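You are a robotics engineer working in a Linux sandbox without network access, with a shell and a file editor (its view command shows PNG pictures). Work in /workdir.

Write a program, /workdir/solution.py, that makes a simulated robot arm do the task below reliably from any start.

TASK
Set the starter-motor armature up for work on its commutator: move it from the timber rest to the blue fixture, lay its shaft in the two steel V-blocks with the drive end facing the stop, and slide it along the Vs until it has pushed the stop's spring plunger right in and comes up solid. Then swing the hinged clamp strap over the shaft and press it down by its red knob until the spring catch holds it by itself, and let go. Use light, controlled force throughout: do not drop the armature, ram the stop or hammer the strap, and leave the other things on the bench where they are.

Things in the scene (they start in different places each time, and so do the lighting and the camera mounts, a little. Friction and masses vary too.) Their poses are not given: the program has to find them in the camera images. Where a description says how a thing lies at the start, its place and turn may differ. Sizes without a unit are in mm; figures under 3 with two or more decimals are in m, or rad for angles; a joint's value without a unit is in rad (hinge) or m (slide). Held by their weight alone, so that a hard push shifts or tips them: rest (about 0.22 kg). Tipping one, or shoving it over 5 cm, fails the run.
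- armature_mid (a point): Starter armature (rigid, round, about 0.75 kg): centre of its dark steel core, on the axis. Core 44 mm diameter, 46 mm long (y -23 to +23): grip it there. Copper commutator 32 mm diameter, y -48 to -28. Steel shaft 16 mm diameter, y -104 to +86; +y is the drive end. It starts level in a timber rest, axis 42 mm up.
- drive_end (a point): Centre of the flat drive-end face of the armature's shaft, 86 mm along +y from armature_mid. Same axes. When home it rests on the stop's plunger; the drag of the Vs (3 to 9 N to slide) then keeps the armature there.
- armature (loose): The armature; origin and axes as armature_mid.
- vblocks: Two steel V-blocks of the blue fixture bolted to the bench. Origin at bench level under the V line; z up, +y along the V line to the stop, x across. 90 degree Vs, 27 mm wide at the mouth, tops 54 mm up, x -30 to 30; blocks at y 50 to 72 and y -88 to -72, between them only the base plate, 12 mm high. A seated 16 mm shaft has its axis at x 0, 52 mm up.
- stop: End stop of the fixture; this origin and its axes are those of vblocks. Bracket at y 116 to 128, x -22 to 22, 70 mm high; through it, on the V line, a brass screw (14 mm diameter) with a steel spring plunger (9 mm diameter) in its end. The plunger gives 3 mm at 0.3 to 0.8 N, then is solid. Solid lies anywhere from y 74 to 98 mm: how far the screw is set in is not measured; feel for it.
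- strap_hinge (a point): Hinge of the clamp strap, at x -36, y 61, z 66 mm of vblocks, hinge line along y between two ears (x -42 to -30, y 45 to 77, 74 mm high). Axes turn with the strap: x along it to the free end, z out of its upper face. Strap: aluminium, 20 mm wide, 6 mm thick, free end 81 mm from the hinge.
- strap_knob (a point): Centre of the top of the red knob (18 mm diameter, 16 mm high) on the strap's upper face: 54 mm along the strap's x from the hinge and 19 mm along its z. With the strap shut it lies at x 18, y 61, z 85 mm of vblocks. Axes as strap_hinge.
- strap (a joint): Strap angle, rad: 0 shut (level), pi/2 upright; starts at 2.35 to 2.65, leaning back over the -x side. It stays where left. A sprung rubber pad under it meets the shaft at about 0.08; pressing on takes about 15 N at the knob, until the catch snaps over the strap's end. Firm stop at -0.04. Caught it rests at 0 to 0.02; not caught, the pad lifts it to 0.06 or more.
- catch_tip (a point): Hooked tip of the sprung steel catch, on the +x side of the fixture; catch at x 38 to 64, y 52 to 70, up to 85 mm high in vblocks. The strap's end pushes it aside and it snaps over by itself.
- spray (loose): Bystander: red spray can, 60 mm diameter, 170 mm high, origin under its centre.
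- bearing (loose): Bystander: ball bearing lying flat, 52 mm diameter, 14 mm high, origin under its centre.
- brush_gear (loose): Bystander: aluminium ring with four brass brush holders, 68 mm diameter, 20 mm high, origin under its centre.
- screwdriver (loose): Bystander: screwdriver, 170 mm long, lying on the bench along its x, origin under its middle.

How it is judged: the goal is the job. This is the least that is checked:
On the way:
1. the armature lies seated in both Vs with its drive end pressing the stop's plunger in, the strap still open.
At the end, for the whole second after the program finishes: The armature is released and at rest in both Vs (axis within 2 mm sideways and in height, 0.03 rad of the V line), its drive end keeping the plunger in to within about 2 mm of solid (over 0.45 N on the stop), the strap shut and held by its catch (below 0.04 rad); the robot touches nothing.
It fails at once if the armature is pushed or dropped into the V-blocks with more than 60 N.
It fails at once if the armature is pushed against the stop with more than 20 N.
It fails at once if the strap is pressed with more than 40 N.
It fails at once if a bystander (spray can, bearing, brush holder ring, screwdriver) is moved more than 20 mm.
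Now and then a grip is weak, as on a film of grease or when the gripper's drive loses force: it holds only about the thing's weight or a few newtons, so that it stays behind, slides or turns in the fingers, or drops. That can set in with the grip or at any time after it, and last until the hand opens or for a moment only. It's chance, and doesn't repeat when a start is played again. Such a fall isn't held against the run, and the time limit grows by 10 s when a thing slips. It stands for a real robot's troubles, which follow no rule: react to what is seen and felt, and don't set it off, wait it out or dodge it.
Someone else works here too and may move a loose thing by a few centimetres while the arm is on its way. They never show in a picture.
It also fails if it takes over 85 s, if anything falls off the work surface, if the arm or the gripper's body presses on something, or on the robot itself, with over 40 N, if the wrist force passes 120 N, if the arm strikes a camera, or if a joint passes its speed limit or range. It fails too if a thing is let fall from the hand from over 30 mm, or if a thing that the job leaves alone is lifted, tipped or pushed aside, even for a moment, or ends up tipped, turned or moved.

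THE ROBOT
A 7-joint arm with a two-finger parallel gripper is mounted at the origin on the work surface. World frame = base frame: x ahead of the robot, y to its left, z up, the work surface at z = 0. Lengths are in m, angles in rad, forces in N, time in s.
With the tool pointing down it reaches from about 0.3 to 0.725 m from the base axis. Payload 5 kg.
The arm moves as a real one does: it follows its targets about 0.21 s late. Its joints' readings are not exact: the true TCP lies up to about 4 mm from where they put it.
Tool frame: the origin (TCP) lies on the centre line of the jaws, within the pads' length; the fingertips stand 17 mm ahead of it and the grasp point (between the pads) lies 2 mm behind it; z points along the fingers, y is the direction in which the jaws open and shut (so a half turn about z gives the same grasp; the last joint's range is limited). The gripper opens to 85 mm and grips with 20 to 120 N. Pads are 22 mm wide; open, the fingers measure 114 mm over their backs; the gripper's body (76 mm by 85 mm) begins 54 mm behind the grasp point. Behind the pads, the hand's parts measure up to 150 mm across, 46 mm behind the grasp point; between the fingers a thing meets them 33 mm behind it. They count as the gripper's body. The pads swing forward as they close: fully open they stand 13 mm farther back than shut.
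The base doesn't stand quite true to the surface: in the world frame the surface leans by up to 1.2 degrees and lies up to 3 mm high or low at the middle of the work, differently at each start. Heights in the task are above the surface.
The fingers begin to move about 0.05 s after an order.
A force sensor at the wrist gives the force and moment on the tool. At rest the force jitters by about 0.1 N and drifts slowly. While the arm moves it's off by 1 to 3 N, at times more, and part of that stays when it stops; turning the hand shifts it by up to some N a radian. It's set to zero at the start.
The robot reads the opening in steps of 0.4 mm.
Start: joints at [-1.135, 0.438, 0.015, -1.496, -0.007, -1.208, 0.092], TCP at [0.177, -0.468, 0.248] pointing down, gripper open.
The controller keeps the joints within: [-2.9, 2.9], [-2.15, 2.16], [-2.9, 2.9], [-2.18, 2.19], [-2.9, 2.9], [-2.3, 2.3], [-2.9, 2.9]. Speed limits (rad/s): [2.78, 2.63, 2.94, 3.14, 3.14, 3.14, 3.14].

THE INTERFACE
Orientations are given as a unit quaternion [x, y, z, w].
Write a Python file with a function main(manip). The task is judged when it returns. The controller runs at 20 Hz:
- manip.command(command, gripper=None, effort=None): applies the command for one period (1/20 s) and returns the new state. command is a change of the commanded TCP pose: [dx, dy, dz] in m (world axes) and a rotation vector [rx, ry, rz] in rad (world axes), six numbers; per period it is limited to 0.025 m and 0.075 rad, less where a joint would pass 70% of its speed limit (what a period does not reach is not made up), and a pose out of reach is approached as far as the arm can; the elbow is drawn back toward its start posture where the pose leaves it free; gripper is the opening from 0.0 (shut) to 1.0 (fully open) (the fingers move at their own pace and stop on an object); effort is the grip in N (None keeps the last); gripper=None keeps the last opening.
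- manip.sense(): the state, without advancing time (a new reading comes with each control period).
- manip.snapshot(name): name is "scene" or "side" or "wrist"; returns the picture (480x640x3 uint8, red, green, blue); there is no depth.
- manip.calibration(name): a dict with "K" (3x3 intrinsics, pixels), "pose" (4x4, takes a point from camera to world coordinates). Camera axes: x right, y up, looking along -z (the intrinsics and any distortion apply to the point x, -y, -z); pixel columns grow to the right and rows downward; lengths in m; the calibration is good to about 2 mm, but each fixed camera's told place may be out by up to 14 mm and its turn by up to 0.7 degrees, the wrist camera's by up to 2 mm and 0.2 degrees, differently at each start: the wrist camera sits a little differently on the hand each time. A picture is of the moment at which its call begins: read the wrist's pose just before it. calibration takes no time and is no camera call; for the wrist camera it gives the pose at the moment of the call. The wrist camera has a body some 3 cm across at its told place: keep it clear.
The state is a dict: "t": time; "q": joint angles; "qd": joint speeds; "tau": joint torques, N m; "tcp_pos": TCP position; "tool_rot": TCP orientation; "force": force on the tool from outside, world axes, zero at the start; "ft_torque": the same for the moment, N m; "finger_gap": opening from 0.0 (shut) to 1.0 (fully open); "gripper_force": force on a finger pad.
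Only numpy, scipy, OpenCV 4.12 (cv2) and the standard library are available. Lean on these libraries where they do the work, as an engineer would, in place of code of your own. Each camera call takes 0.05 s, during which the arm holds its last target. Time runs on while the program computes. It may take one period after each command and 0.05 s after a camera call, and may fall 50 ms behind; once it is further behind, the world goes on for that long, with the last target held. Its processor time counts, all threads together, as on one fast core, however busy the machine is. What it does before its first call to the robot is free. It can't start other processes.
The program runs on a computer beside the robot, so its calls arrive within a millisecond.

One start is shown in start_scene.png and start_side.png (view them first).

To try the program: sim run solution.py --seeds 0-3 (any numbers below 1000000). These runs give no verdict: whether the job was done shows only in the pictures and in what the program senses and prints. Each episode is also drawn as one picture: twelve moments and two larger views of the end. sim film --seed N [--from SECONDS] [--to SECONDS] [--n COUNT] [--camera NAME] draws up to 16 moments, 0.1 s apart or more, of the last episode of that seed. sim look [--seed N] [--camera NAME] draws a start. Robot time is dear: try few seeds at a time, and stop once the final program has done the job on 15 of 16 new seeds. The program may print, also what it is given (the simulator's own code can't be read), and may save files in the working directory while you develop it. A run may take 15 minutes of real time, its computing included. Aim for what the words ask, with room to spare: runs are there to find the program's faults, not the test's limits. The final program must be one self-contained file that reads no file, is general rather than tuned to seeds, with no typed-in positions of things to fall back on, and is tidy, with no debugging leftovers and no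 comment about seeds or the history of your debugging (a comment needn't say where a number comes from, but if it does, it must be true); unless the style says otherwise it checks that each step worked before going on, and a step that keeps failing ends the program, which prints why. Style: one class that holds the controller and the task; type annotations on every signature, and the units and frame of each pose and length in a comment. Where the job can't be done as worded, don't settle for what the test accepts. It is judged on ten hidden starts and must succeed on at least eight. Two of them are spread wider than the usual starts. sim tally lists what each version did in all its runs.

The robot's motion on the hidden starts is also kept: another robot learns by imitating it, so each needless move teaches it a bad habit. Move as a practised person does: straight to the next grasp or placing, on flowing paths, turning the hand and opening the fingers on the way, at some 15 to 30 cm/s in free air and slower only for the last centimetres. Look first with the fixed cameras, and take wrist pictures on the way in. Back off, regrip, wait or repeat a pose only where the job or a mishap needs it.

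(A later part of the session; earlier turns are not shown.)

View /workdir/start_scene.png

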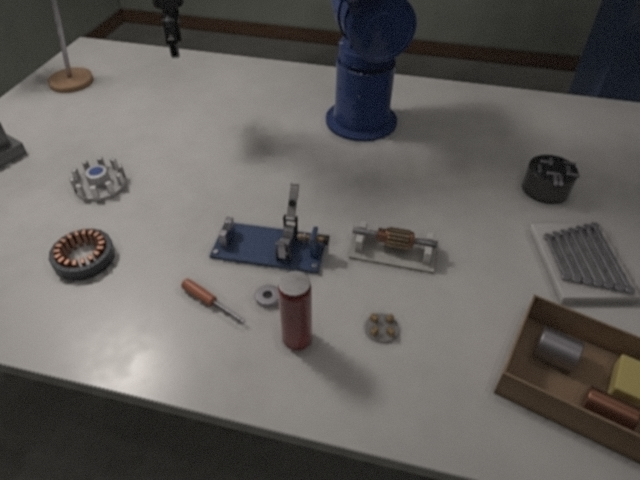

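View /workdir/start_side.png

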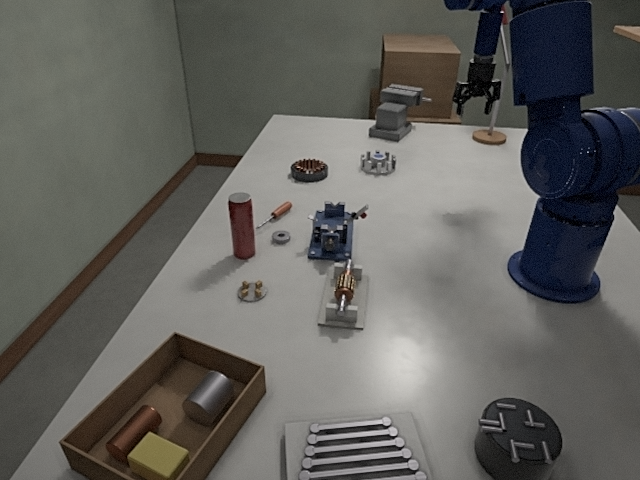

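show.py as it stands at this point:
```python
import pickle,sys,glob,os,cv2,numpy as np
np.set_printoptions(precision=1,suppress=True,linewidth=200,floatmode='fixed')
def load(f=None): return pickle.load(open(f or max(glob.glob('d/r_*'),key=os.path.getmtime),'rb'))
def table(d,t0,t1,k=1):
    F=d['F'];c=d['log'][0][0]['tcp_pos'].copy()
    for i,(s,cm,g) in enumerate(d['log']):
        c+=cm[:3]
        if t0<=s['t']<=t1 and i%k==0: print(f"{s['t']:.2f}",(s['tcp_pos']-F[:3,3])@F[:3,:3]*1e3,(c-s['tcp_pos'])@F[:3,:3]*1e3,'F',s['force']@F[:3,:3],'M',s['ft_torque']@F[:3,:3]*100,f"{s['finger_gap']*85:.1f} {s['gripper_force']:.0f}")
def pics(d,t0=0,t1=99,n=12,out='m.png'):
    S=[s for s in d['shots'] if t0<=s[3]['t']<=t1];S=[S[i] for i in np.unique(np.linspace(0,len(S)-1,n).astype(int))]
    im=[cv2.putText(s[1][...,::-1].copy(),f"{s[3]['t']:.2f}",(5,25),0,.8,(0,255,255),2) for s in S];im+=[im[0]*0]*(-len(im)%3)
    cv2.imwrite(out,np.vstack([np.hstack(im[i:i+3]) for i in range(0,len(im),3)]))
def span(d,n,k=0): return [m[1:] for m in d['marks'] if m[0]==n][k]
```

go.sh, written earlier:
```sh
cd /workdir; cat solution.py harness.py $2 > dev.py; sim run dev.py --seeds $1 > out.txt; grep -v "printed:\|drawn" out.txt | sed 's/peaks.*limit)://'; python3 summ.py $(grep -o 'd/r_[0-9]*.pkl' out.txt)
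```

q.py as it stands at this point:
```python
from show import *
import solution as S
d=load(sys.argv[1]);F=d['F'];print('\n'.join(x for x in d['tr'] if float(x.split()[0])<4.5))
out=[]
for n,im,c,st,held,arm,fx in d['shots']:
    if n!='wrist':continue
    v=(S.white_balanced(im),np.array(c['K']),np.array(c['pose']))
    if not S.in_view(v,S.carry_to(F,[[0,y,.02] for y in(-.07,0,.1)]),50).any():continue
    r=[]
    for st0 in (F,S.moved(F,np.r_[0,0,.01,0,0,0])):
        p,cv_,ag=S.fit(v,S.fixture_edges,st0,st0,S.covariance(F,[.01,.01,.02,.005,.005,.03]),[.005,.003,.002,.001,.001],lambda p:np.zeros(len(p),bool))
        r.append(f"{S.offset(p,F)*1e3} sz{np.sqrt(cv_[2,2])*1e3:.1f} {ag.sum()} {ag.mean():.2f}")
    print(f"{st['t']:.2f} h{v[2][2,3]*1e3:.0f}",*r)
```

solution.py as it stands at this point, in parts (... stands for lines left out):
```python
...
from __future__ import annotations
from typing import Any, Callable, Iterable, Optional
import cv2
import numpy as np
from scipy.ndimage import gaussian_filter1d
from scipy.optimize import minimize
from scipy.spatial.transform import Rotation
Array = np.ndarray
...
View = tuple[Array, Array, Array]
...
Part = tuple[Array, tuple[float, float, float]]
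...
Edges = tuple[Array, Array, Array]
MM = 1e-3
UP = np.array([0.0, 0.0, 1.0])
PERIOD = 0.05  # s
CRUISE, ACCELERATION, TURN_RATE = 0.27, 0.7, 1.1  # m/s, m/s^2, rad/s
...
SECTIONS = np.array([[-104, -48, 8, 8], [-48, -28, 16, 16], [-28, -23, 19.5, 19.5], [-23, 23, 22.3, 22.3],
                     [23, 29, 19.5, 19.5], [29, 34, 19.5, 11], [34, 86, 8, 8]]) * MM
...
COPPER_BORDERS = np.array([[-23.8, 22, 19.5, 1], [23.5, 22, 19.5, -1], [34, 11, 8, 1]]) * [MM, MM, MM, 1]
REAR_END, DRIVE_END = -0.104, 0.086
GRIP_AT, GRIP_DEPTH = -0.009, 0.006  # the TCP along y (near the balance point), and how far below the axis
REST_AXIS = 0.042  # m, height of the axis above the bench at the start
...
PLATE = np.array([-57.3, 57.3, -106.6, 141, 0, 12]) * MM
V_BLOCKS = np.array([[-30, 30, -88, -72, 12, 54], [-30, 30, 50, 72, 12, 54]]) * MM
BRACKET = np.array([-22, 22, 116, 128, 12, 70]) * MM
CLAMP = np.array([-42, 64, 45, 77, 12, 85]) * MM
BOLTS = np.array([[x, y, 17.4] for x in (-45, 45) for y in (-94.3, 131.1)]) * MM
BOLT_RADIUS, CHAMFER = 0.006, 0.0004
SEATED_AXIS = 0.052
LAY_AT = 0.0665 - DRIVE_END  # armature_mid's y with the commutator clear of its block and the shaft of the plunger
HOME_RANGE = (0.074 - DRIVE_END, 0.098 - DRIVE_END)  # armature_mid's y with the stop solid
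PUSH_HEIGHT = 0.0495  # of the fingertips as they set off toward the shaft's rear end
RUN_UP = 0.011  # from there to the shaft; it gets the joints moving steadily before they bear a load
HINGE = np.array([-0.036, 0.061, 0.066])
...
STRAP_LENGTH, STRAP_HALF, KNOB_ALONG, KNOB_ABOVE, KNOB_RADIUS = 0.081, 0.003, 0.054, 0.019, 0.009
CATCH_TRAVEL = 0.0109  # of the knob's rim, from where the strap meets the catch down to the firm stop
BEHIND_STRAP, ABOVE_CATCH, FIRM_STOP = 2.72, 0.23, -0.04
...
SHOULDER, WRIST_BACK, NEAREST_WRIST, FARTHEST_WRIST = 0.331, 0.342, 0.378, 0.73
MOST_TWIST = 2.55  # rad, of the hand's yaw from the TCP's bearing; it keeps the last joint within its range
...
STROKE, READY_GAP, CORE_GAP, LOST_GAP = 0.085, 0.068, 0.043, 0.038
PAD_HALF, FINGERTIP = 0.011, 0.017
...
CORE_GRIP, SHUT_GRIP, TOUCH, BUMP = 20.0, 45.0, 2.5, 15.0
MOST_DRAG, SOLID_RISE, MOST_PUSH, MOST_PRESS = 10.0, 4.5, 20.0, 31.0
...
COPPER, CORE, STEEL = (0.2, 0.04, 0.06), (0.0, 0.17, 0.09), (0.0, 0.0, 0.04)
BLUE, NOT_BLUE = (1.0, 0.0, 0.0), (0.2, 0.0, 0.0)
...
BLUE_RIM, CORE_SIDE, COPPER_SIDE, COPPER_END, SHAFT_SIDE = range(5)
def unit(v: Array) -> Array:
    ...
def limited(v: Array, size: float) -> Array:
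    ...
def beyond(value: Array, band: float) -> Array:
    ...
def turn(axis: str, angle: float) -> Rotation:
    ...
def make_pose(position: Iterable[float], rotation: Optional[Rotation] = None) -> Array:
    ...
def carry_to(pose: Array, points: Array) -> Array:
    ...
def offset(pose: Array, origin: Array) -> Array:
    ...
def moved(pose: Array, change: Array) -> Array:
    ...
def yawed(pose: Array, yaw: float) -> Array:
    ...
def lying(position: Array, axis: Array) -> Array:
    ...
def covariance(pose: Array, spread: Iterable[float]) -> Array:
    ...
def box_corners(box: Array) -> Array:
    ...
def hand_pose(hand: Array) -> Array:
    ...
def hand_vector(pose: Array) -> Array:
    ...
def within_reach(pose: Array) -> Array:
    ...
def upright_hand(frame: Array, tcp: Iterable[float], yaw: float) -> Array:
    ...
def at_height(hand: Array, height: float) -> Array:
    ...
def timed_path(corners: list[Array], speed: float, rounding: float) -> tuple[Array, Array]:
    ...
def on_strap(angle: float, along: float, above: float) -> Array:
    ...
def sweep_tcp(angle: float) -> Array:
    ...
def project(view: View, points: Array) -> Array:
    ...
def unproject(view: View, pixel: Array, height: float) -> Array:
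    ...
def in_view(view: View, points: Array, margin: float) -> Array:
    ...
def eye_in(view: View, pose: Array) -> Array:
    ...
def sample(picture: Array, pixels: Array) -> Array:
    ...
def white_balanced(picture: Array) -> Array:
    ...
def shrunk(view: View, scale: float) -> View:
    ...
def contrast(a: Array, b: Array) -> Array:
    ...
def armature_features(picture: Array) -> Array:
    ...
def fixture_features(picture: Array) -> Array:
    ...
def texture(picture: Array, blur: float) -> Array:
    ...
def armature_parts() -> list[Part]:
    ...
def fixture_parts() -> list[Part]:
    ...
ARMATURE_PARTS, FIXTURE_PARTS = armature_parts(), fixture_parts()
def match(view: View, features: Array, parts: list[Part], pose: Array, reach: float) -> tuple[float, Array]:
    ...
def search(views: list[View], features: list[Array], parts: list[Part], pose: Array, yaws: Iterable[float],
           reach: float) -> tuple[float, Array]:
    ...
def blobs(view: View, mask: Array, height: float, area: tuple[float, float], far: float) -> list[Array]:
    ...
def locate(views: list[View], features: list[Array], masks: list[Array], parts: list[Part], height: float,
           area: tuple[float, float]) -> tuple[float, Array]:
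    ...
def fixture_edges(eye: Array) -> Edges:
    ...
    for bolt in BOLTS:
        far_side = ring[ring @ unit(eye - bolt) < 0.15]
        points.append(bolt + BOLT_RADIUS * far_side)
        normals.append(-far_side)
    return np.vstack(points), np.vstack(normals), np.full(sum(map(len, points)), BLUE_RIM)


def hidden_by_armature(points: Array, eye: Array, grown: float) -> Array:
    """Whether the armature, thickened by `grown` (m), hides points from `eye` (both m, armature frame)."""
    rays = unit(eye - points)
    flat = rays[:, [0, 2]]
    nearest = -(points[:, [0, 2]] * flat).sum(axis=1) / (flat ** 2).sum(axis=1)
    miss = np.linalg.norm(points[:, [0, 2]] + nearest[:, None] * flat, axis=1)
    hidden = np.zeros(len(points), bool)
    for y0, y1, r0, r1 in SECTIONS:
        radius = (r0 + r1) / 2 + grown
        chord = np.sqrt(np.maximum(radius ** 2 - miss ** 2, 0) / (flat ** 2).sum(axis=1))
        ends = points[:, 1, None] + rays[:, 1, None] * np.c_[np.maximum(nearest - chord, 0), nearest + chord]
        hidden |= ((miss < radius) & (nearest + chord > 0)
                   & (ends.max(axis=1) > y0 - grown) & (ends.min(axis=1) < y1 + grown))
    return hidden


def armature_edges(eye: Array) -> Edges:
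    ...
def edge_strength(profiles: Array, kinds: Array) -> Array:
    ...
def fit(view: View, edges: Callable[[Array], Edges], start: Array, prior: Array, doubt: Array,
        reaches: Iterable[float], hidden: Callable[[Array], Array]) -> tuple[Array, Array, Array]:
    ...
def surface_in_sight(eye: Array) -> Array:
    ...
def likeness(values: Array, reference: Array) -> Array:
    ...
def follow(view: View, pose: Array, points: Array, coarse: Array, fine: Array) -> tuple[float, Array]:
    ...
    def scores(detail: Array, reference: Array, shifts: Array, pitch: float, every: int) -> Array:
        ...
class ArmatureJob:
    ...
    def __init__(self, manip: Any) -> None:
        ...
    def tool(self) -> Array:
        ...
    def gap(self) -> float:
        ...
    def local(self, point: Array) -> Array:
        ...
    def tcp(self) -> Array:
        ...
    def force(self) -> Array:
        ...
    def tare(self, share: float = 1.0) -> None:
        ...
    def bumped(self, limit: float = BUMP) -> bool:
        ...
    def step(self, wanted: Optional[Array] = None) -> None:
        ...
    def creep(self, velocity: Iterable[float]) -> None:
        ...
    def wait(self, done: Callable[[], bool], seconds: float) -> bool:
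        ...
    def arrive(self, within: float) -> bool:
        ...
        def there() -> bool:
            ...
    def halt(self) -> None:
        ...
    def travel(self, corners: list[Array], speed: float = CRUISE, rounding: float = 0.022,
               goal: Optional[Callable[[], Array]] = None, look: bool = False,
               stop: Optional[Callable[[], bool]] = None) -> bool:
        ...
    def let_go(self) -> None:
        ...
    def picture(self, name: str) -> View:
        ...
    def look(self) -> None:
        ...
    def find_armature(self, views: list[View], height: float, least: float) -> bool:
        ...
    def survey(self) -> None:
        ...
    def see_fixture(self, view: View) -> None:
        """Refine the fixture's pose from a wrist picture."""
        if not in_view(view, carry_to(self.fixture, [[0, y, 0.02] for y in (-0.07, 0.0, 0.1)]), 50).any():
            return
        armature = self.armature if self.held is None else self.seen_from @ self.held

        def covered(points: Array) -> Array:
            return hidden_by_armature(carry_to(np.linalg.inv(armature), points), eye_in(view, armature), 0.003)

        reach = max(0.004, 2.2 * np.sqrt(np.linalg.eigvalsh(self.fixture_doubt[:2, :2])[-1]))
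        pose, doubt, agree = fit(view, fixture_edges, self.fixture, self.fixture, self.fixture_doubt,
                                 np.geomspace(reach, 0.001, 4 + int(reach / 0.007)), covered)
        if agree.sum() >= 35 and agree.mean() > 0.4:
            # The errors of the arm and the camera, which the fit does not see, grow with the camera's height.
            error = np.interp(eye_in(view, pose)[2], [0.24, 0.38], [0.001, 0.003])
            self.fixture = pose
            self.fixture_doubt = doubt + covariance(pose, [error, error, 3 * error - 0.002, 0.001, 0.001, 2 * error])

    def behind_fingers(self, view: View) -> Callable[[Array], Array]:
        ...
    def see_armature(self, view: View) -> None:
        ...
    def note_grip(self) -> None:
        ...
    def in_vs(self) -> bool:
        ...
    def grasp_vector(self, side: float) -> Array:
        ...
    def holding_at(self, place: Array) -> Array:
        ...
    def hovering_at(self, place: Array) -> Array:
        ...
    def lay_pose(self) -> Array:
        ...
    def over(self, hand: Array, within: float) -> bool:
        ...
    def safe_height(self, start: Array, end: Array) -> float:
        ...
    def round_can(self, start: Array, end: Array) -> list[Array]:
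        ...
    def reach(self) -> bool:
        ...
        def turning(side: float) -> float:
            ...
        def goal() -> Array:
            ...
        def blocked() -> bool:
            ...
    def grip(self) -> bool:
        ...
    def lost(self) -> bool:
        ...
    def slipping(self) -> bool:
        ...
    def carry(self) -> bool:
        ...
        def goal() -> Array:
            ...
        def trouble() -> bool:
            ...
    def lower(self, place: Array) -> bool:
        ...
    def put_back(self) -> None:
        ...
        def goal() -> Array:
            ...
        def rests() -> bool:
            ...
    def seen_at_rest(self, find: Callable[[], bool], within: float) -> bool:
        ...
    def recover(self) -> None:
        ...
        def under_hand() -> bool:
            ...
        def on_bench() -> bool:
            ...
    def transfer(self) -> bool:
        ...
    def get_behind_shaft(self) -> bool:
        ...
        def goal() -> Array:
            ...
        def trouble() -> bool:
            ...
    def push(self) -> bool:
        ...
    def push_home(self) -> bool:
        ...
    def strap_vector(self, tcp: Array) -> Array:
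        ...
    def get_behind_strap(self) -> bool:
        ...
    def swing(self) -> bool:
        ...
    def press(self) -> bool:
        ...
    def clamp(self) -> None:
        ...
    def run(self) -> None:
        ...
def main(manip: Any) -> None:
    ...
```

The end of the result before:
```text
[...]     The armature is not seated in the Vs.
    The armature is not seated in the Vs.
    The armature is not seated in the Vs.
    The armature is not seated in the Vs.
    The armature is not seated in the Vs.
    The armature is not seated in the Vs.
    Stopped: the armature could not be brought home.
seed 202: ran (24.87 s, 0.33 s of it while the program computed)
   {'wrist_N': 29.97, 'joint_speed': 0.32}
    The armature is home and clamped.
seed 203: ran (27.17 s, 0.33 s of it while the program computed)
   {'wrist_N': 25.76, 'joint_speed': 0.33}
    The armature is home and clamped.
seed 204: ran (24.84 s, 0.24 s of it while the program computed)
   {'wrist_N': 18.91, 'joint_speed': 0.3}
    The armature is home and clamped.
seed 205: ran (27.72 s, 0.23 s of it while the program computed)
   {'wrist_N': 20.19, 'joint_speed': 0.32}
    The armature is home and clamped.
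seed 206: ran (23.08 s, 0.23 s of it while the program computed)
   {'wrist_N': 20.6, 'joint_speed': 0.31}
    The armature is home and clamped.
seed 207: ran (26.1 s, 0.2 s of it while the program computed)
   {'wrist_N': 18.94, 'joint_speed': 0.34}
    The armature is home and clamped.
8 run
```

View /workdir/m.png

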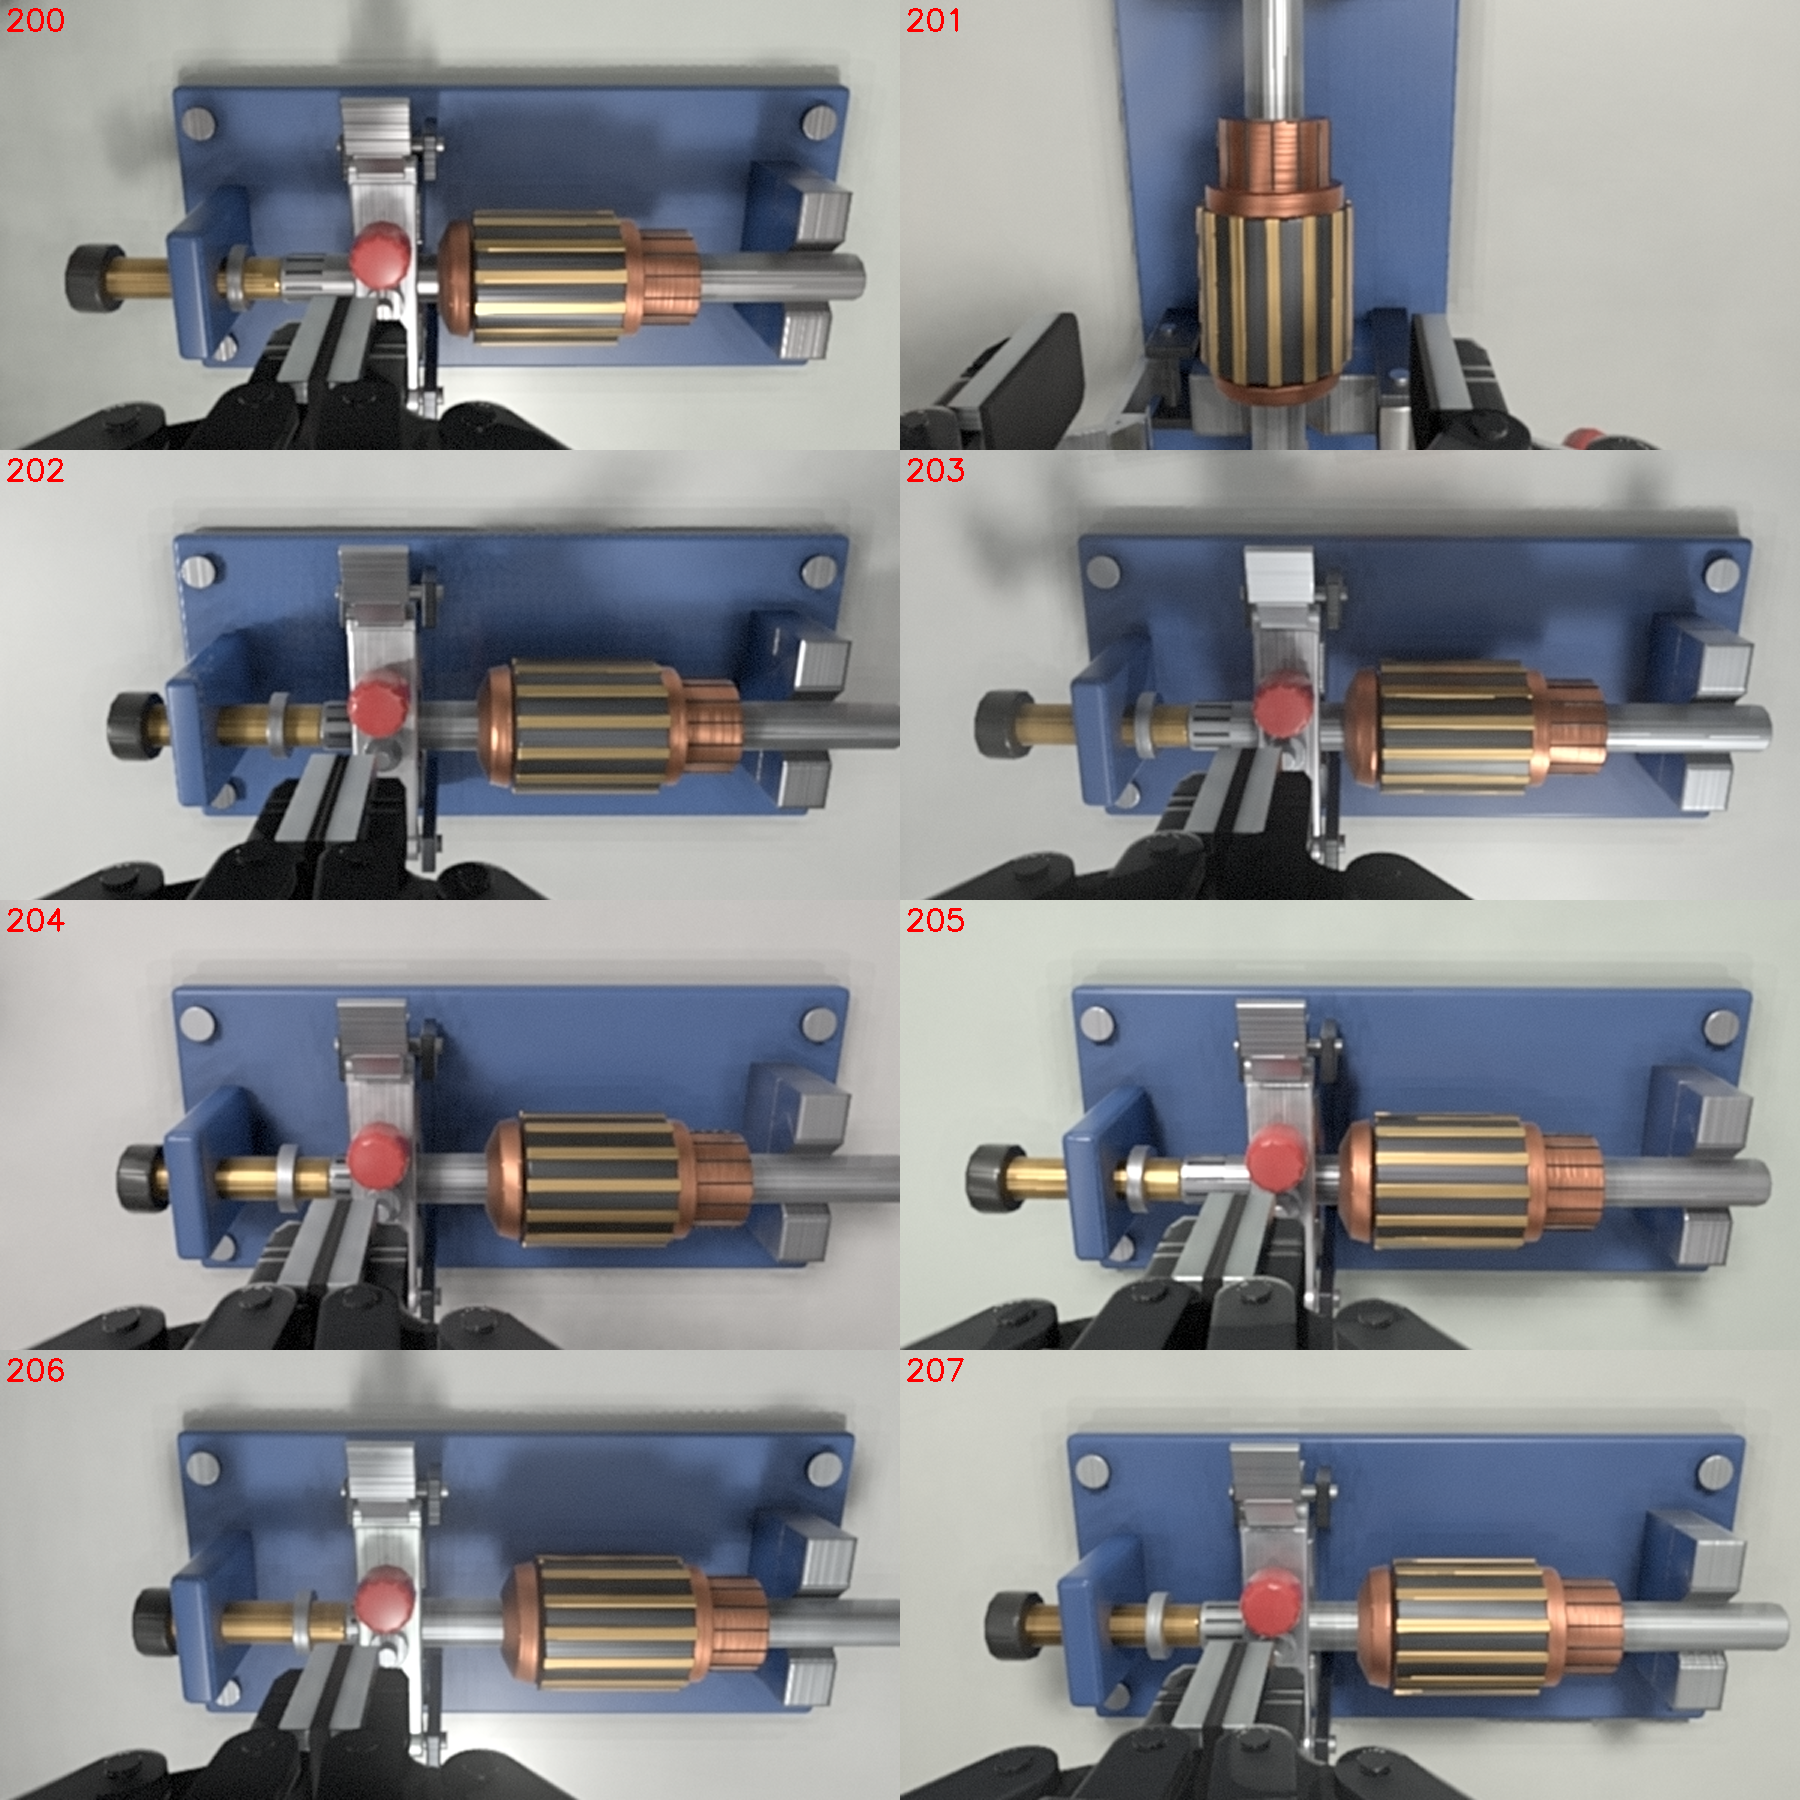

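```bash
cd /workdir && cp pics/$(ls -t pics | grep _201 | head -1) f201.png; cat > f.py <<'E'
def _t(j):
    raise RuntimeError('end')
ArmatureJob.recover=_t
ArmatureJob.push_home=_t
E
bash go.sh 201 f.py 2>&1 | tail -7; python3 -c "
from show import *
d=load();print('\n'.join(d['tr']));print([(round(s[3]['t'],2),s[6][:3,3]*1e3) for s in d['shots'][2:3]]);pics(d,0,30,24)"
```

View /workdir/f201.png

```text
  return _methods._mean(a, axis=axis, dtype=dtype,
numpy/_core/_methods.py:144: RuntimeWarning: invalid value encountered in scalar divide
  ret = ret.dtype.type(ret / rcount)
d/r_6033811394.pkl fix [ 578.3 -216.3] cans []
  lay [ -1.2 -30.3  56.3] W [-0.9 -1.2 -3.4] COM nan
   []
   IndexError('list index out of range')
3.46 arm [515.5 243.9  41.2   0.0   0.0 -82.0] rel [-67.3 479.1  41.2   0.0   0.0 -82.0]
3.76 arm [515.4 244.7  39.7   0.0   0.0 -82.6] rel [-67.4 479.9  39.7   0.0   0.0 -82.6]
4.06 arm [516.1 245.6  36.0   0.0   0.0 -87.0] rel [-66.7 480.9  36.0   0.0   0.0 -87.0]
4.36 arm [516.4 245.7  35.6   0.0   0.0 -89.1] rel [-66.4 480.9  35.6   0.0   0.0 -89.1]
5.31 follow 1.00 [ 0.0  0.0  0.0 -0.0  0.0 -0.0]
5.61 follow 0.99 [-0.0  0.0  0.0 -0.0 -0.0  0.0]
5.91 follow 0.97 [-0.0  0.0  0.0  0.0 -0.0 -0.0]
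6.21 follow 0.96 [ 0.0  0.0  0.0  0.0 -0.0  0.0]
6.51 follow 0.96 [ 0.0  0.0  0.0 -0.0  0.0 -0.0]
6.81 follow 0.95 [ 0.0  0.0  0.0 -0.0  0.0 -0.0]
7.11 follow 0.95 [ 0.0 -0.0  0.0 -0.0 -0.0 -0.0]
7.41 follow 0.94 [-0.0  0.0 -0.0 -0.0  0.0 -0.0]
7.71 follow 0.92 [-0.0 -0.0 -0.0 -0.0 -0.0 -0.0]
7.71 fix [ 577.8 -216.4   -7.1    3.1    1.9   18.7] [ 1.7  9.4  4.1 11.3 12.0  5.4]
8.01 follow 0.91 [-0.0 -0.0 -0.0 -0.0  0.0 -0.0]
8.01 fix [ 578.5 -216.2   -9.6    4.1    1.9   19.2] [ 1.5  1.7  3.1 11.2 12.0  5.0]
8.31 follow 0.89 [-0.0 -0.0 -0.0 -0.0  0.0 -0.0]
8.31 fix [ 578.3 -216.3  -11.6    4.0    1.8   20.2] [ 1.0  1.2  1.4 10.1 12.1  4.1]
[(0.46, array([ 582.9, -235.2,    0.0]))]
```

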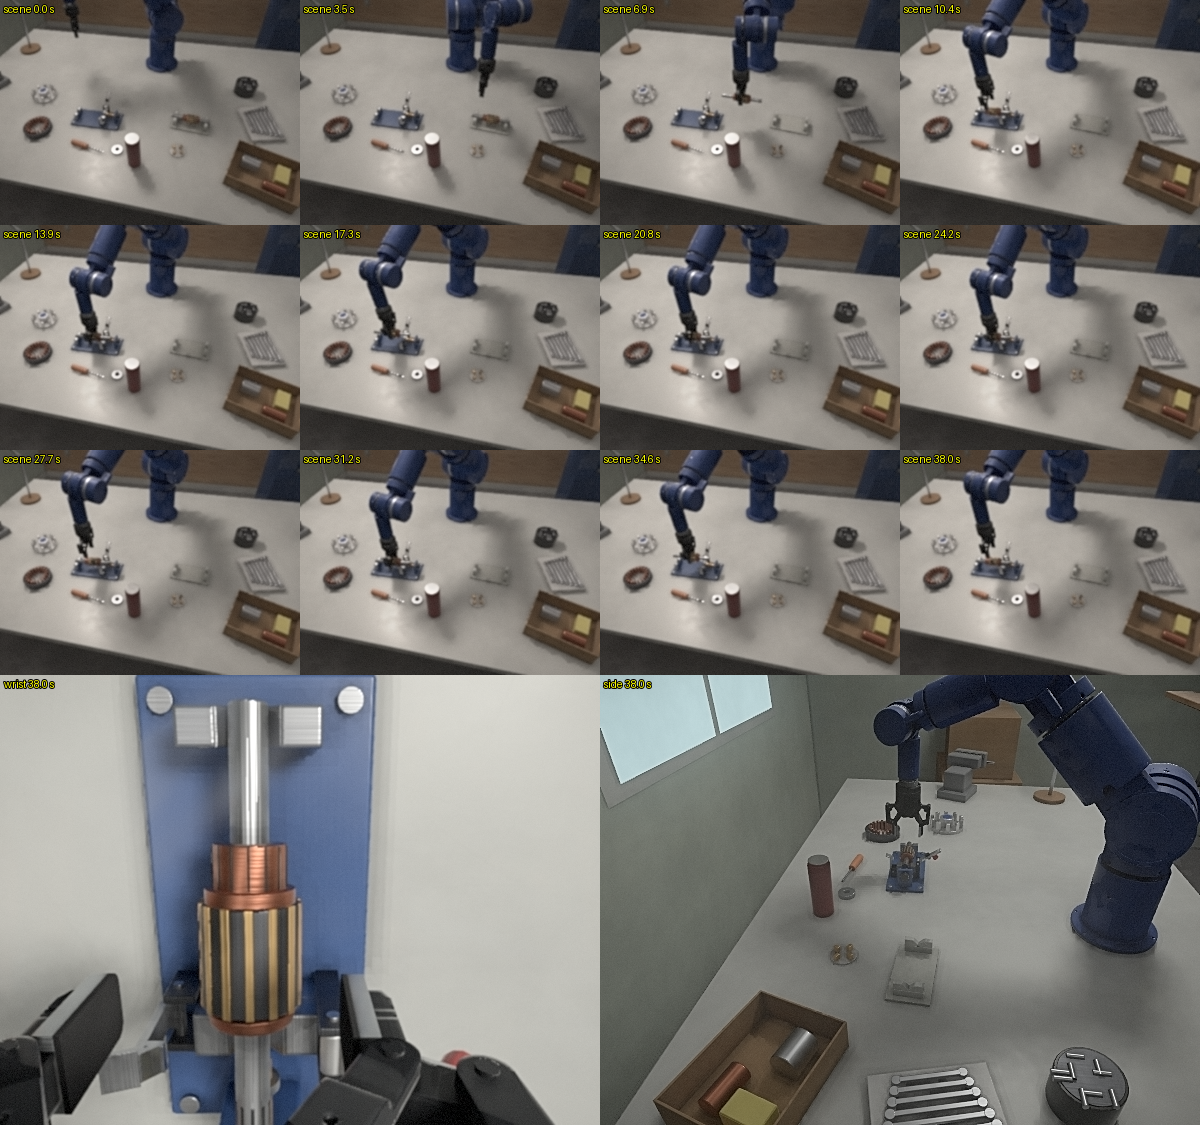

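```bash
cd /workdir && cat > q4.py <<'E'
from show import *
import solution as S
d=load(sys.argv[1]);t0,t1=map(float,sys.argv[2:4]);out=[]
sh=d['shots']
for k,(n,im,c,st,held,arm,fx) in enumerate(sh):
    if n!='wrist' or not t0<st['t']<t1:continue
    F=sh[k+1][6] if k+1<len(sh) else d['F']
    v=(im,np.array(c['K']),np.array(c['pose']));o=im[...,::-1].copy()
    for P,col in((fx,(0,0,255)),(F,(0,255,0))):
        for p in S.project(v,S.carry_to(P,S.fixture_edges(S.eye_in(v,P))[0])):cv2.circle(o,tuple(np.clip(p,-999,999).astype(int).tolist()),1,col,-1)
    out.append(cv2.putText(o,f"{st['t']:.2f}",(5,25),0,.8,(0,255,255),2))
out+=[out[0]*0]*(-len(out)%3);cv2.imwrite('m.png',np.vstack([np.hstack(out[i:i+3]) for i in range(0,len(out),3)]))
E
python3 q4.py d/r_6033811394.pkl 7 12; python3 -c "
from show import *
d=load('d/r_6033811394.pkl');table(d,8,12);print(d['marks'])"
```

View /workdir/m.png

```text
8.01 [ -2.7 -32.7 152.6] [  1.1   0.9 -36.9] F [-2.5 -0.8 -5.3] M [-2.0 25.1 -0.2] 43.3 21
8.11 [  0.6 -33.4 138.3] [ -2.2   2.3 -44.4] F [ 1.3  0.8 -5.5] M [-0.0 -8.8  0.3] 43.3 21
8.16 [  0.1 -32.7 129.3] [ -1.6   2.1 -44.0] F [-0.5  0.0 -5.3] M [-1.5  2.3 -1.1] 43.3 21
8.21 [  0.1 -31.9 119.4] [ -1.6   1.6 -40.9] F [ 0.4 -1.9 -4.6] M [-4.6  1.4  0.9] 43.3 21
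8.26 [  0.2 -30.7 109.0] [ -1.6   0.7 -36.1] F [ 0.4 -0.9 -6.7] M [-3.0  0.9 -0.3] 43.3 21
8.31 [  0.3 -29.1  99.0] [ -1.7  -0.8 -30.6] F [ 0.8  0.6 -6.1] M [ 0.1 -1.8  0.6] 43.3 21
8.41 [ -0.0 -27.3  82.7] [ -1.4  -2.5 -21.4] F [ 0.7 -0.2 -6.7] M [ 5.7 -1.3  0.0] 43.3 21
8.46 [ -0.3 -27.7  76.9] [ -1.2  -2.1 -18.5] F [ 0.4  1.0 -6.7] M [ 3.2  0.1 -1.9] 43.3 21
8.51 [ -0.5 -28.6  72.2] [ -1.0  -1.2 -15.8] F [-0.3 -0.0 -5.9] M [-0.5 -0.7  1.4] 43.3 21
8.56 [ -0.7 -29.4  68.2] [ -0.8  -0.4 -13.2] F [ 0.7 -0.0 -6.0] M [-0.8 -1.2 -2.0] 43.3 21
8.61 [ -1.0 -29.9  64.7] [ -0.5   0.2 -10.1] F [ 0.2 -0.2 -5.8] M [-4.0  1.4 -0.2] 43.3 21
8.66 [ -1.2 -30.1  61.8] [-0.3  0.3 -7.5] F [ 0.8 -0.5 -3.8] M [-0.6 -7.3 -2.3] 43.3 22
8.71 [ -1.3 -30.2  59.6] [-0.3  0.4 -5.7] F [-0.7 -1.2 -3.9] M [-6.2  9.5  2.4] 43.3 21
8.76 [ -1.3 -30.2  58.1] [-0.3  0.4 -4.4] F [-0.6 -1.6 -3.9] M [-8.2 10.5  4.7] 43.3 21
8.81 [ -1.2 -30.2  57.0] [-0.3  0.4 -3.7] F [-0.9 -1.2 -3.4] M [-3.6 14.6  5.0] 43.3 21
8.86 [ -1.2 -30.3  56.3] [-0.3  0.5 -3.3] F [-1.7 -0.4  0.0] M [10.3 29.7  1.9] 43.3 22
8.91 [ -1.2 -30.3  56.0] [-0.3  0.5 -2.9] F [-2.9  2.6 11.5] M [59.0 50.8  1.7] 43.3 22
8.96 [ -0.8 -30.5  55.7] [-0.7  0.7 -2.7] F [ 0.5 -0.2  0.8] M [-0.5 -4.2  0.7] 49.2 0
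9.01 [ -0.6 -30.6  55.4] [-0.9  0.8 -2.3] F [0.3 0.2 0.4] M [ 0.9 -0.6  1.3] 56.2 0
9.06 [ -0.8 -30.6  55.1] [-0.8  0.9 -0.3] F [0.3 0.2 0.2] M [ 1.5 -0.0  1.6] 63.6 0
9.16 [ -1.0 -30.8  54.8] [0.1 0.1 0.0] F [ 0.2  0.1 -0.0] M [-0.8  1.2 -1.4] 67.9 0
[('survey', 0.0, 0.4083), ('reach', 0.4083, 4.6583), ('grip', 4.6583, 5.0583), ('carry', 5.0583, 8.6083), ('lower', 8.6083, 8.8583), ('get_behind_shaft', 9.0083, 9.1583)]
```

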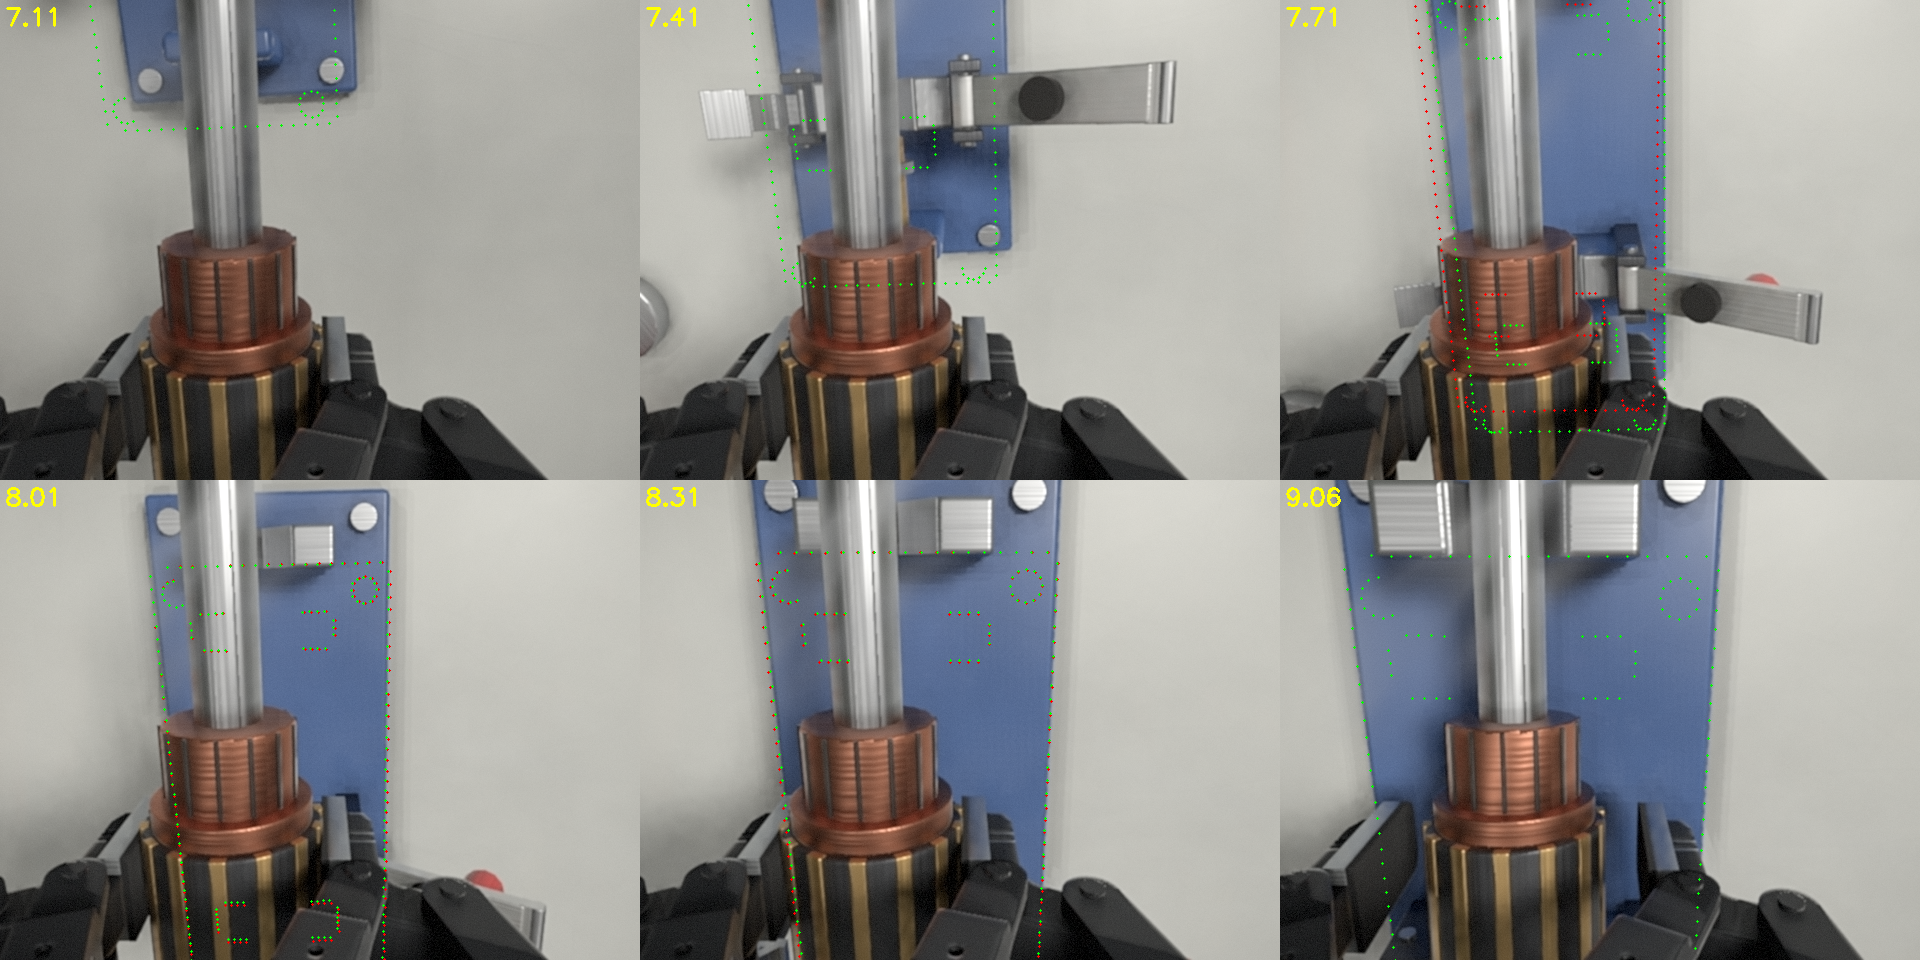

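```bash
cd /workdir && cp solution.py s_v9.py && python3 - <<'E'
s=open('solution.py').read()
def rep(a,b):
    global s
    assert s.count(a)==1,a
    s=s.replace(a,b)
rep('''def hidden_by_armature(''','''def better_fixture(view: View, pose: Array) -> Optional[Array]:
    """A world pose (m) near `pose` at which clearly more of the fixture's borders lie on those of the blue paint."""
    small = shrunk(view, 0.5)
    paint = fixture_features(small[0])[..., 0].copy()
    local, normals, _ = fixture_edges(eye_in(view, pose))
    shifts = np.mgrid[-0.024:0.0241:0.003, -0.039:0.0391:0.003].reshape(2, -1).T  # m, vblocks x and y
    yaws = np.array([-0.04, 0.0, 0.04])
    scores = np.zeros((len(yaws), len(shifts)))
    for row, yaw in zip(scores, yaws):
        sides = carry_to(yawed(pose, yaw), np.vstack([local - 0.0035 * normals, local + 0.0035 * normals]))
        pixels = project(small, sides)
        slopes = np.array([project(small, sides + 0.01 * axis) - pixels for axis in pose[:3, :2].T]) / 0.01
        grid = pixels + np.tensordot(shifts, slopes, axes=1)
        inside, outside = np.split(sample(paint, grid), 2, axis=1)
        row[:] = (inside - outside).sum(axis=1)
    distance = np.linalg.norm(shifts, axis=1)
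    turned, shifted = np.unravel_index((scores - 100 * distance).argmax(), scores.shape)
    if scores[turned, shifted] < max(scores[:, distance < 0.005].max() + 10, 35):
        return None
    return yawed(pose, yaws[turned]) @ make_pose([*shifts[shifted], 0])


def hidden_by_armature(''')
i=s.index("        reach = max(0.004, 2.2");j=s.index("        if agree.sum() >= 35")
s=s[:i]+'''        start, doubt = better_fixture(view, self.fixture), self.fixture_doubt
        if start is None:
            start = self.fixture
        else:
            doubt = doubt + covariance(start, [0.004, 0.004, 0.004, 0, 0, 0.03])
        pose, doubt, agree = fit(view, fixture_edges, start, start, doubt, [0.006, 0.004, 0.0025, 0.0015, 0.001], covered)
'''+s[j:]
open('solution.py','w').write(s)
E
cat > q5.py <<'E'
from show import *
import importlib,time
from scipy.spatial.transform import Rotation as R
S=importlib.import_module(sys.argv[1]);rng=np.random.default_rng(0);N=int(sys.argv[2]);bad=0;tot=0;tt=[]
for f in sorted(glob.glob('d/r_*'),key=os.path.getmtime)[2:]:
    d=load(f);F=d['F']
    if not any(m[0]=='carry' for m in d['marks']) or len(d['shots'][0])<7:continue
    if f.endswith('1394.pkl'):F=F@S.make_pose([0,-.035,0])
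    end=span(d,'carry',-1)[1]
    class M:
        def sense(s):return d['log'][0][0]
    V=[((S.white_balanced(im),np.array(c['K']),np.array(c['pose'])),st,held,arm) for n,im,c,st,held,arm,fx in d['shots'] if n=='wrist' and st['t']<end]
    F0=d['shots'][2][6];E=[]
    for k in range(N):
        j=S.ArmatureJob(M());j.fixture=F0 if k==0 else S.make_pose(np.r_[F[:2,3]+rng.uniform(-.02,.02,2),0],S.turn('z',S.offset(F,np.eye(4))[5]+rng.uniform(-.07,.07)))
        j.fixture_doubt=S.covariance(j.fixture,[0.012,0.012,0.004,0.012,0.012,0.06]);h=[]
        for v,st,held,arm in V:
            j.held,j.armature,j.seen_from=held,arm,S.make_pose(st['tcp_pos'],R.from_quat(st['tool_rot']));t=time.process_time();j.see_fixture(v);tt.append(time.process_time()-t);h.append(j.fixture)
        e=S.offset(np.linalg.inv(F)@j.fixture,np.eye(4))*1e3;e2=S.offset(np.linalg.inv(F)@h[-2],np.eye(4))*1e3
        E.append(np.r_[e[[0,1,2,5]],np.sqrt(np.trace(j.fixture_doubt[:2,:2]))*1e3,np.hypot(*e2[:2])]);tot+=1;bad+=np.hypot(*e[:2])>6 or E[-1][4]>3
    E=np.array(E);print(f[-8:-4],'survey',S.offset(np.linalg.inv(F)@F0,np.eye(4))[[0,1,5]]*1e3,'own',E[0],'worst',np.abs(E).max(0))
print(bad,'of',tot,'time',np.percentile(tt,[50,90,100])*1e3)
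E
OMP_NUM_THREADS=1 OPENBLAS_NUM_THREADS=1 python3 q5.py s_v9 12; OMP_NUM_THREADS=1 OPENBLAS_NUM_THREADS=1 python3 q5.py solution 12
```

```bash
cd /workdir && cat > q6.py <<'E'
from show import *
import solution as S
for f in sorted(glob.glob('d/*.pkl'),key=os.path.getmtime):
    d=load(f)
    try:
        if '/p_' in f: im,c=d['side'][:2]
        else: _,im,c=d['shots'][1][:3]
    except Exception: continue
    v=S.shrunk((S.white_balanced(im),np.array(c['K']),np.array(c['pose'])),.5);r,g,b=cv2.split(v[0]);o=[]
    for th in(.15,.11,.08):
        o.append([(p[:2]*1e3).round().astype(int).tolist() for p in S.blobs(v,(S.contrast(r,g)>th)&(S.contrast(g,b)<.07),.085,(4e-3,2e-2),1.)])
    print(f[-8:-4],*o)
E
python3 q6.py
```

```text
1883 survey [ 8.1 19.6 -9.7] own [ 2.9  0.0 -0.6 -3.5  1.4  2.6] worst [2.9 0.0 0.6 3.5 1.4 2.6]
2317 survey [  6.6  -1.3 -15.2] own [0.7 1.0 0.1 0.3 1.5 1.4] worst [0.7 1.0 0.2 0.8 1.5 1.4]
8650 survey [ -0.4  -4.5 -12.4] own [-0.4  0.8 -0.5  1.2  1.5  1.1] worst [13.5 21.5  2.4 67.9 17.0 25.4]
2273 survey [-5.7 -4.9 57.3] own [ 0.9 -0.1 -0.1 -0.8  1.4  0.8] worst [0.9 0.1 0.1 1.1 1.4 0.8]
1898 survey [10.6 -5.8 56.3] own [ 0.8  0.7 -0.6  0.4  1.4  1.2] worst [0.8 0.7 0.6 0.5 1.4 1.2]
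7734 survey [-5.7  6.2 23.7] own [1.1 0.4 0.1 0.0 1.4 1.0] worst [1.1 0.4 0.1 0.2 1.4 1.0]
5264 survey [ 0.8 12.0 13.1] own [ 2.6 -0.5 -0.7  0.4  1.4  2.8] worst [2.6 0.5 0.7 0.4 1.4 2.8]
9671 survey [ 6.9 14.2 42.6] own [ 0.7  0.5 -0.5 -4.1  1.5  2.0] worst [0.7 0.5 0.5 4.6 1.5 2.1]
9988 survey [ 11.0 -13.1 -26.1] own [ 3.0 -1.6 -1.9 -0.8  1.5  3.6] worst [ 3.0 19.6  3.8  1.4  9.4 19.7]
6409 survey [ 10.2 -19.2  37.8] own [ 2.4 -0.8 -1.2 -2.6  1.4  2.4] worst [2.4 0.8 1.2 2.7 1.4 2.4]
8342 survey [13.3  7.3 56.8] own [ 0.4  0.3 -0.2 -1.6  1.4  0.9] worst [0.5 0.3 0.3 2.6 1.4 1.0]
1014 survey [1.7 1.4 2.0] own [ 0.3  1.6 -0.3 -0.4  1.4  1.9] worst [0.3 1.6 0.3 0.6 1.4 1.9]
5541 survey [ 7.3  3.0 52.4] own [ 0.6  0.7  0.5 -1.5  1.5  1.1] worst [0.6 0.7 0.5 2.1 1.5 1.2]
6039 survey [-4.1  8.6 24.0] own [-0.2 -3.2 -3.1 -4.1  1.5  3.5] worst [0.2 3.2 3.2 4.2 1.5 3.5]
2628 survey [ 7.3  3.0 52.6] own [ 0.6  0.5  0.1 -0.5  1.4  0.9] worst [0.6 0.5 0.1 0.6 1.4 0.9]
7587 survey [ 7.3  3.0 52.2] own [ 0.8  0.8  0.8 -2.3  1.5  7.9] worst [18.2 14.4  5.2 33.3 17.0 24.7]
2469 survey [13.5  3.3  5.3] own [ 2.4  1.2  0.3 -2.2  1.5  3.3] worst [2.4 1.2 0.4 2.5 1.5 3.3]
6719 survey [ 9.6 -7.4 64.0] own [ 0.3 -0.3 -0.3 -0.2  1.4  0.2] worst [0.3 0.3 0.3 0.2 1.4 0.2]
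8485 survey [ 2.0 17.1  5.5] own [ 1.5  0.6 -1.7  3.3  1.5  2.1] worst [1.5 0.6 1.8 3.3 1.6 2.4]
1394 survey [  4.2  16.1 -20.2] own [-0.0 35.0  0.0  0.0  1.6 35.1] worst [ 0.0 35.0  0.0  0.3  1.6 35.2]
7 of 240 time [ 0.0  5.9 14.3]
1883 survey [ 8.1 19.6 -9.7] own [ 2.9  0.0 -0.6 -3.5  1.4  2.6] worst [2.9 0.0 0.6 3.6 1.4 2.6]
2317 survey [  6.6  -1.3 -15.2] own [ 0.7  0.9 -0.1  0.5  1.5  1.4] worst [0.7 0.9 0.1 0.7 1.5 1.4]
8650 survey [ -0.4  -4.5 -12.4] own [-0.4  0.8 -0.5  1.2  1.5  1.1] worst [0.4 0.8 0.7 1.7 1.5 1.3]
2273 survey [-5.7 -4.9 57.3] own [ 0.9 -0.1 -0.0 -0.8  1.4  0.8] worst [0.9 0.1 0.0 0.9 1.4 0.8]
1898 survey [10.6 -5.8 56.3] own [ 0.8  0.7 -0.6  0.3  1.4  1.2] worst [0.8 0.7 0.6 0.3 1.4 1.2]
7734 survey [-5.7  6.2 23.7] own [1.1 0.4 0.1 0.0 1.4 1.0] worst [1.1 0.4 0.1 0.1 1.4 1.0]
5264 survey [ 0.8 12.0 13.1] own [ 2.6 -0.4 -0.7  0.4  1.4  2.8] worst [2.6 0.4 0.7 0.4 1.4 2.8]
9671 survey [ 6.9 14.2 42.6] own [ 0.7  0.4 -0.6 -3.9  1.5  2.0] worst [0.7 0.4 0.6 4.0 1.5 2.0]
9988 survey [ 11.0 -13.1 -26.1] own [ 3.0 -1.6 -1.9 -0.8  1.5  3.6] worst [3.0 1.6 1.9 1.2 1.5 3.6]
6409 survey [ 10.2 -19.2  37.8] own [ 2.4 -0.8 -1.2 -2.7  1.4  2.4] worst [2.4 0.8 1.2 3.0 1.4 2.4]
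8342 survey [13.3  7.3 56.8] own [ 0.4  0.3 -0.3 -1.4  1.4  0.8] worst [0.4 0.3 0.3 1.6 1.4 0.9]
1014 survey [1.7 1.4 2.0] own [ 0.3  1.6 -0.3 -0.4  1.4  1.9] worst [0.3 1.6 0.3 0.6 1.4 1.9]
5541 survey [ 7.3  3.0 52.4] own [ 0.6  0.7  0.4 -1.5  1.5  1.1] worst [0.6 0.7 0.4 1.7 1.5 1.2]
6039 survey [-4.1  8.6 24.0] own [-0.2 -3.1 -3.2 -3.2  1.5  3.6] worst [0.2 3.2 3.2 3.9 1.5 3.6]
2628 survey [ 7.3  3.0 52.6] own [ 0.6  0.5  0.1 -0.5  1.4  0.9] worst [0.6 0.5 0.1 0.6 1.4 0.9]
7587 survey [ 7.3  3.0 52.2] own [ 0.8  0.8  0.6 -2.2  1.5  7.9] worst [ 0.9  0.8  0.8  2.5  1.5 24.7]
2469 survey [13.5  3.3  5.3] own [ 2.4  1.2  0.3 -2.3  1.5  3.3] worst [2.4 1.2 0.3 2.4 1.5 3.3]
6719 survey [ 9.6 -7.4 64.0] own [ 0.3 -0.3 -0.2 -0.2  1.4  0.2] worst [0.3 0.3 0.3 0.2 1.4 0.2]
8485 survey [ 2.0 17.1  5.5] own [ 1.5  0.6 -1.7  3.0  1.5  2.1] worst [1.5 0.8 1.8 3.3 1.5 2.4]
1394 survey [  4.2  16.1 -20.2] own [-0.0  1.7 -0.2  0.2  1.5  2.2] worst [0.0 1.9 0.2 0.2 1.5 2.2]
0 of 240 time [ 0.0 16.7 27.7]
```

```text
3309 [[755, 9]] [[760, -4]] [[759, -2]]
2233 [[840, 37]] [[837, 50]] [[837, 49]]
4941 [[782, 102]] [[781, 104]] [[781, 105]]
3476 [[749, 56]] [[751, 45]] [[751, 48]]
2995 [[777, 53]] [[778, 52]] [[777, 54]]
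7127 [[796, 58]] [[795, 59]] [[795, 60]]
8013 [[814, 69]] [[813, 71]] [[813, 71]]
3709 [[802, 70]] [[802, 70]] [[801, 72]]
6963 [[763, 56]] [[763, 55]] [[763, 53]]
3161 [[841, 58]] [[841, 57]] [[840, 58]]
9561 [[765, 68]] [[765, 68]] [[765, 67]]
8198 [[754, 52]] [[753, 54]] [[753, 52]]
8938 [[810, 24]] [[810, 25]] [[810, 24]]
6176 [[776, 33]] [[776, 33]] [[776, 33]]
3611 [[793, 72]] [[789, 76]] [[789, 76]]
7526 [[793, 74]] [[793, 75]] [[792, 77]]
1955 [[792, 79]] [[791, 79]] [[791, 79]]
d/k1 [[792, 79]] [[791, 79]] [[791, 79]]
2137 [[783, 53]] [[782, 54]] [[783, 53]]
d/k0 [[783, 53]] [[782, 54]] [[783, 53]]
1883 [[785, 121]] [[784, 121]] [[785, 120]]
2317 [[817, 23]] [[816, 23]] [[816, 24]]
8650 [[781, 34]] [[781, 34]] [[781, 34]]
2273 [[785, 65]] [[785, 65]] [[785, 66]]
1898 [[819, 6]] [[818, 7]] [[818, 7]]
7734 [[807, 86]] [[807, 87]] [[808, 85]]
5264 [[749, 56]] [[751, 45]] [[751, 48]]
9671 [[782, 102]] [[781, 104]] [[781, 105]]
9988 [[840, 37]] [[837, 50]] [[837, 49]]
6409 [[755, 9]] [[760, -4]] [[759, -2]]
8342 [[814, 69]] [[813, 71]] [[813, 71]]
1014 [[777, 53]] [[778, 52]] [[777, 54]]
5541 [[796, 58]] [[795, 59]] [[795, 60]]
6039 [[802, 70]] [[802, 70]] [[801, 72]]
2628 [[796, 58]] [[795, 59]] [[795, 60]]
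7587 [[796, 58]] [[795, 59]] [[795, 60]]
2469 [[841, 58]] [[841, 57]] [[840, 58]]
6719 [[763, 56]] [[763, 55]] [[763, 53]]
8485 [[765, 68]] [[765, 68]] [[765, 67]]
9623 [[780, 97]] [[780, 97]] [[779, 98]]
1394 [] [[790, 45]] [[791, 47]]
```

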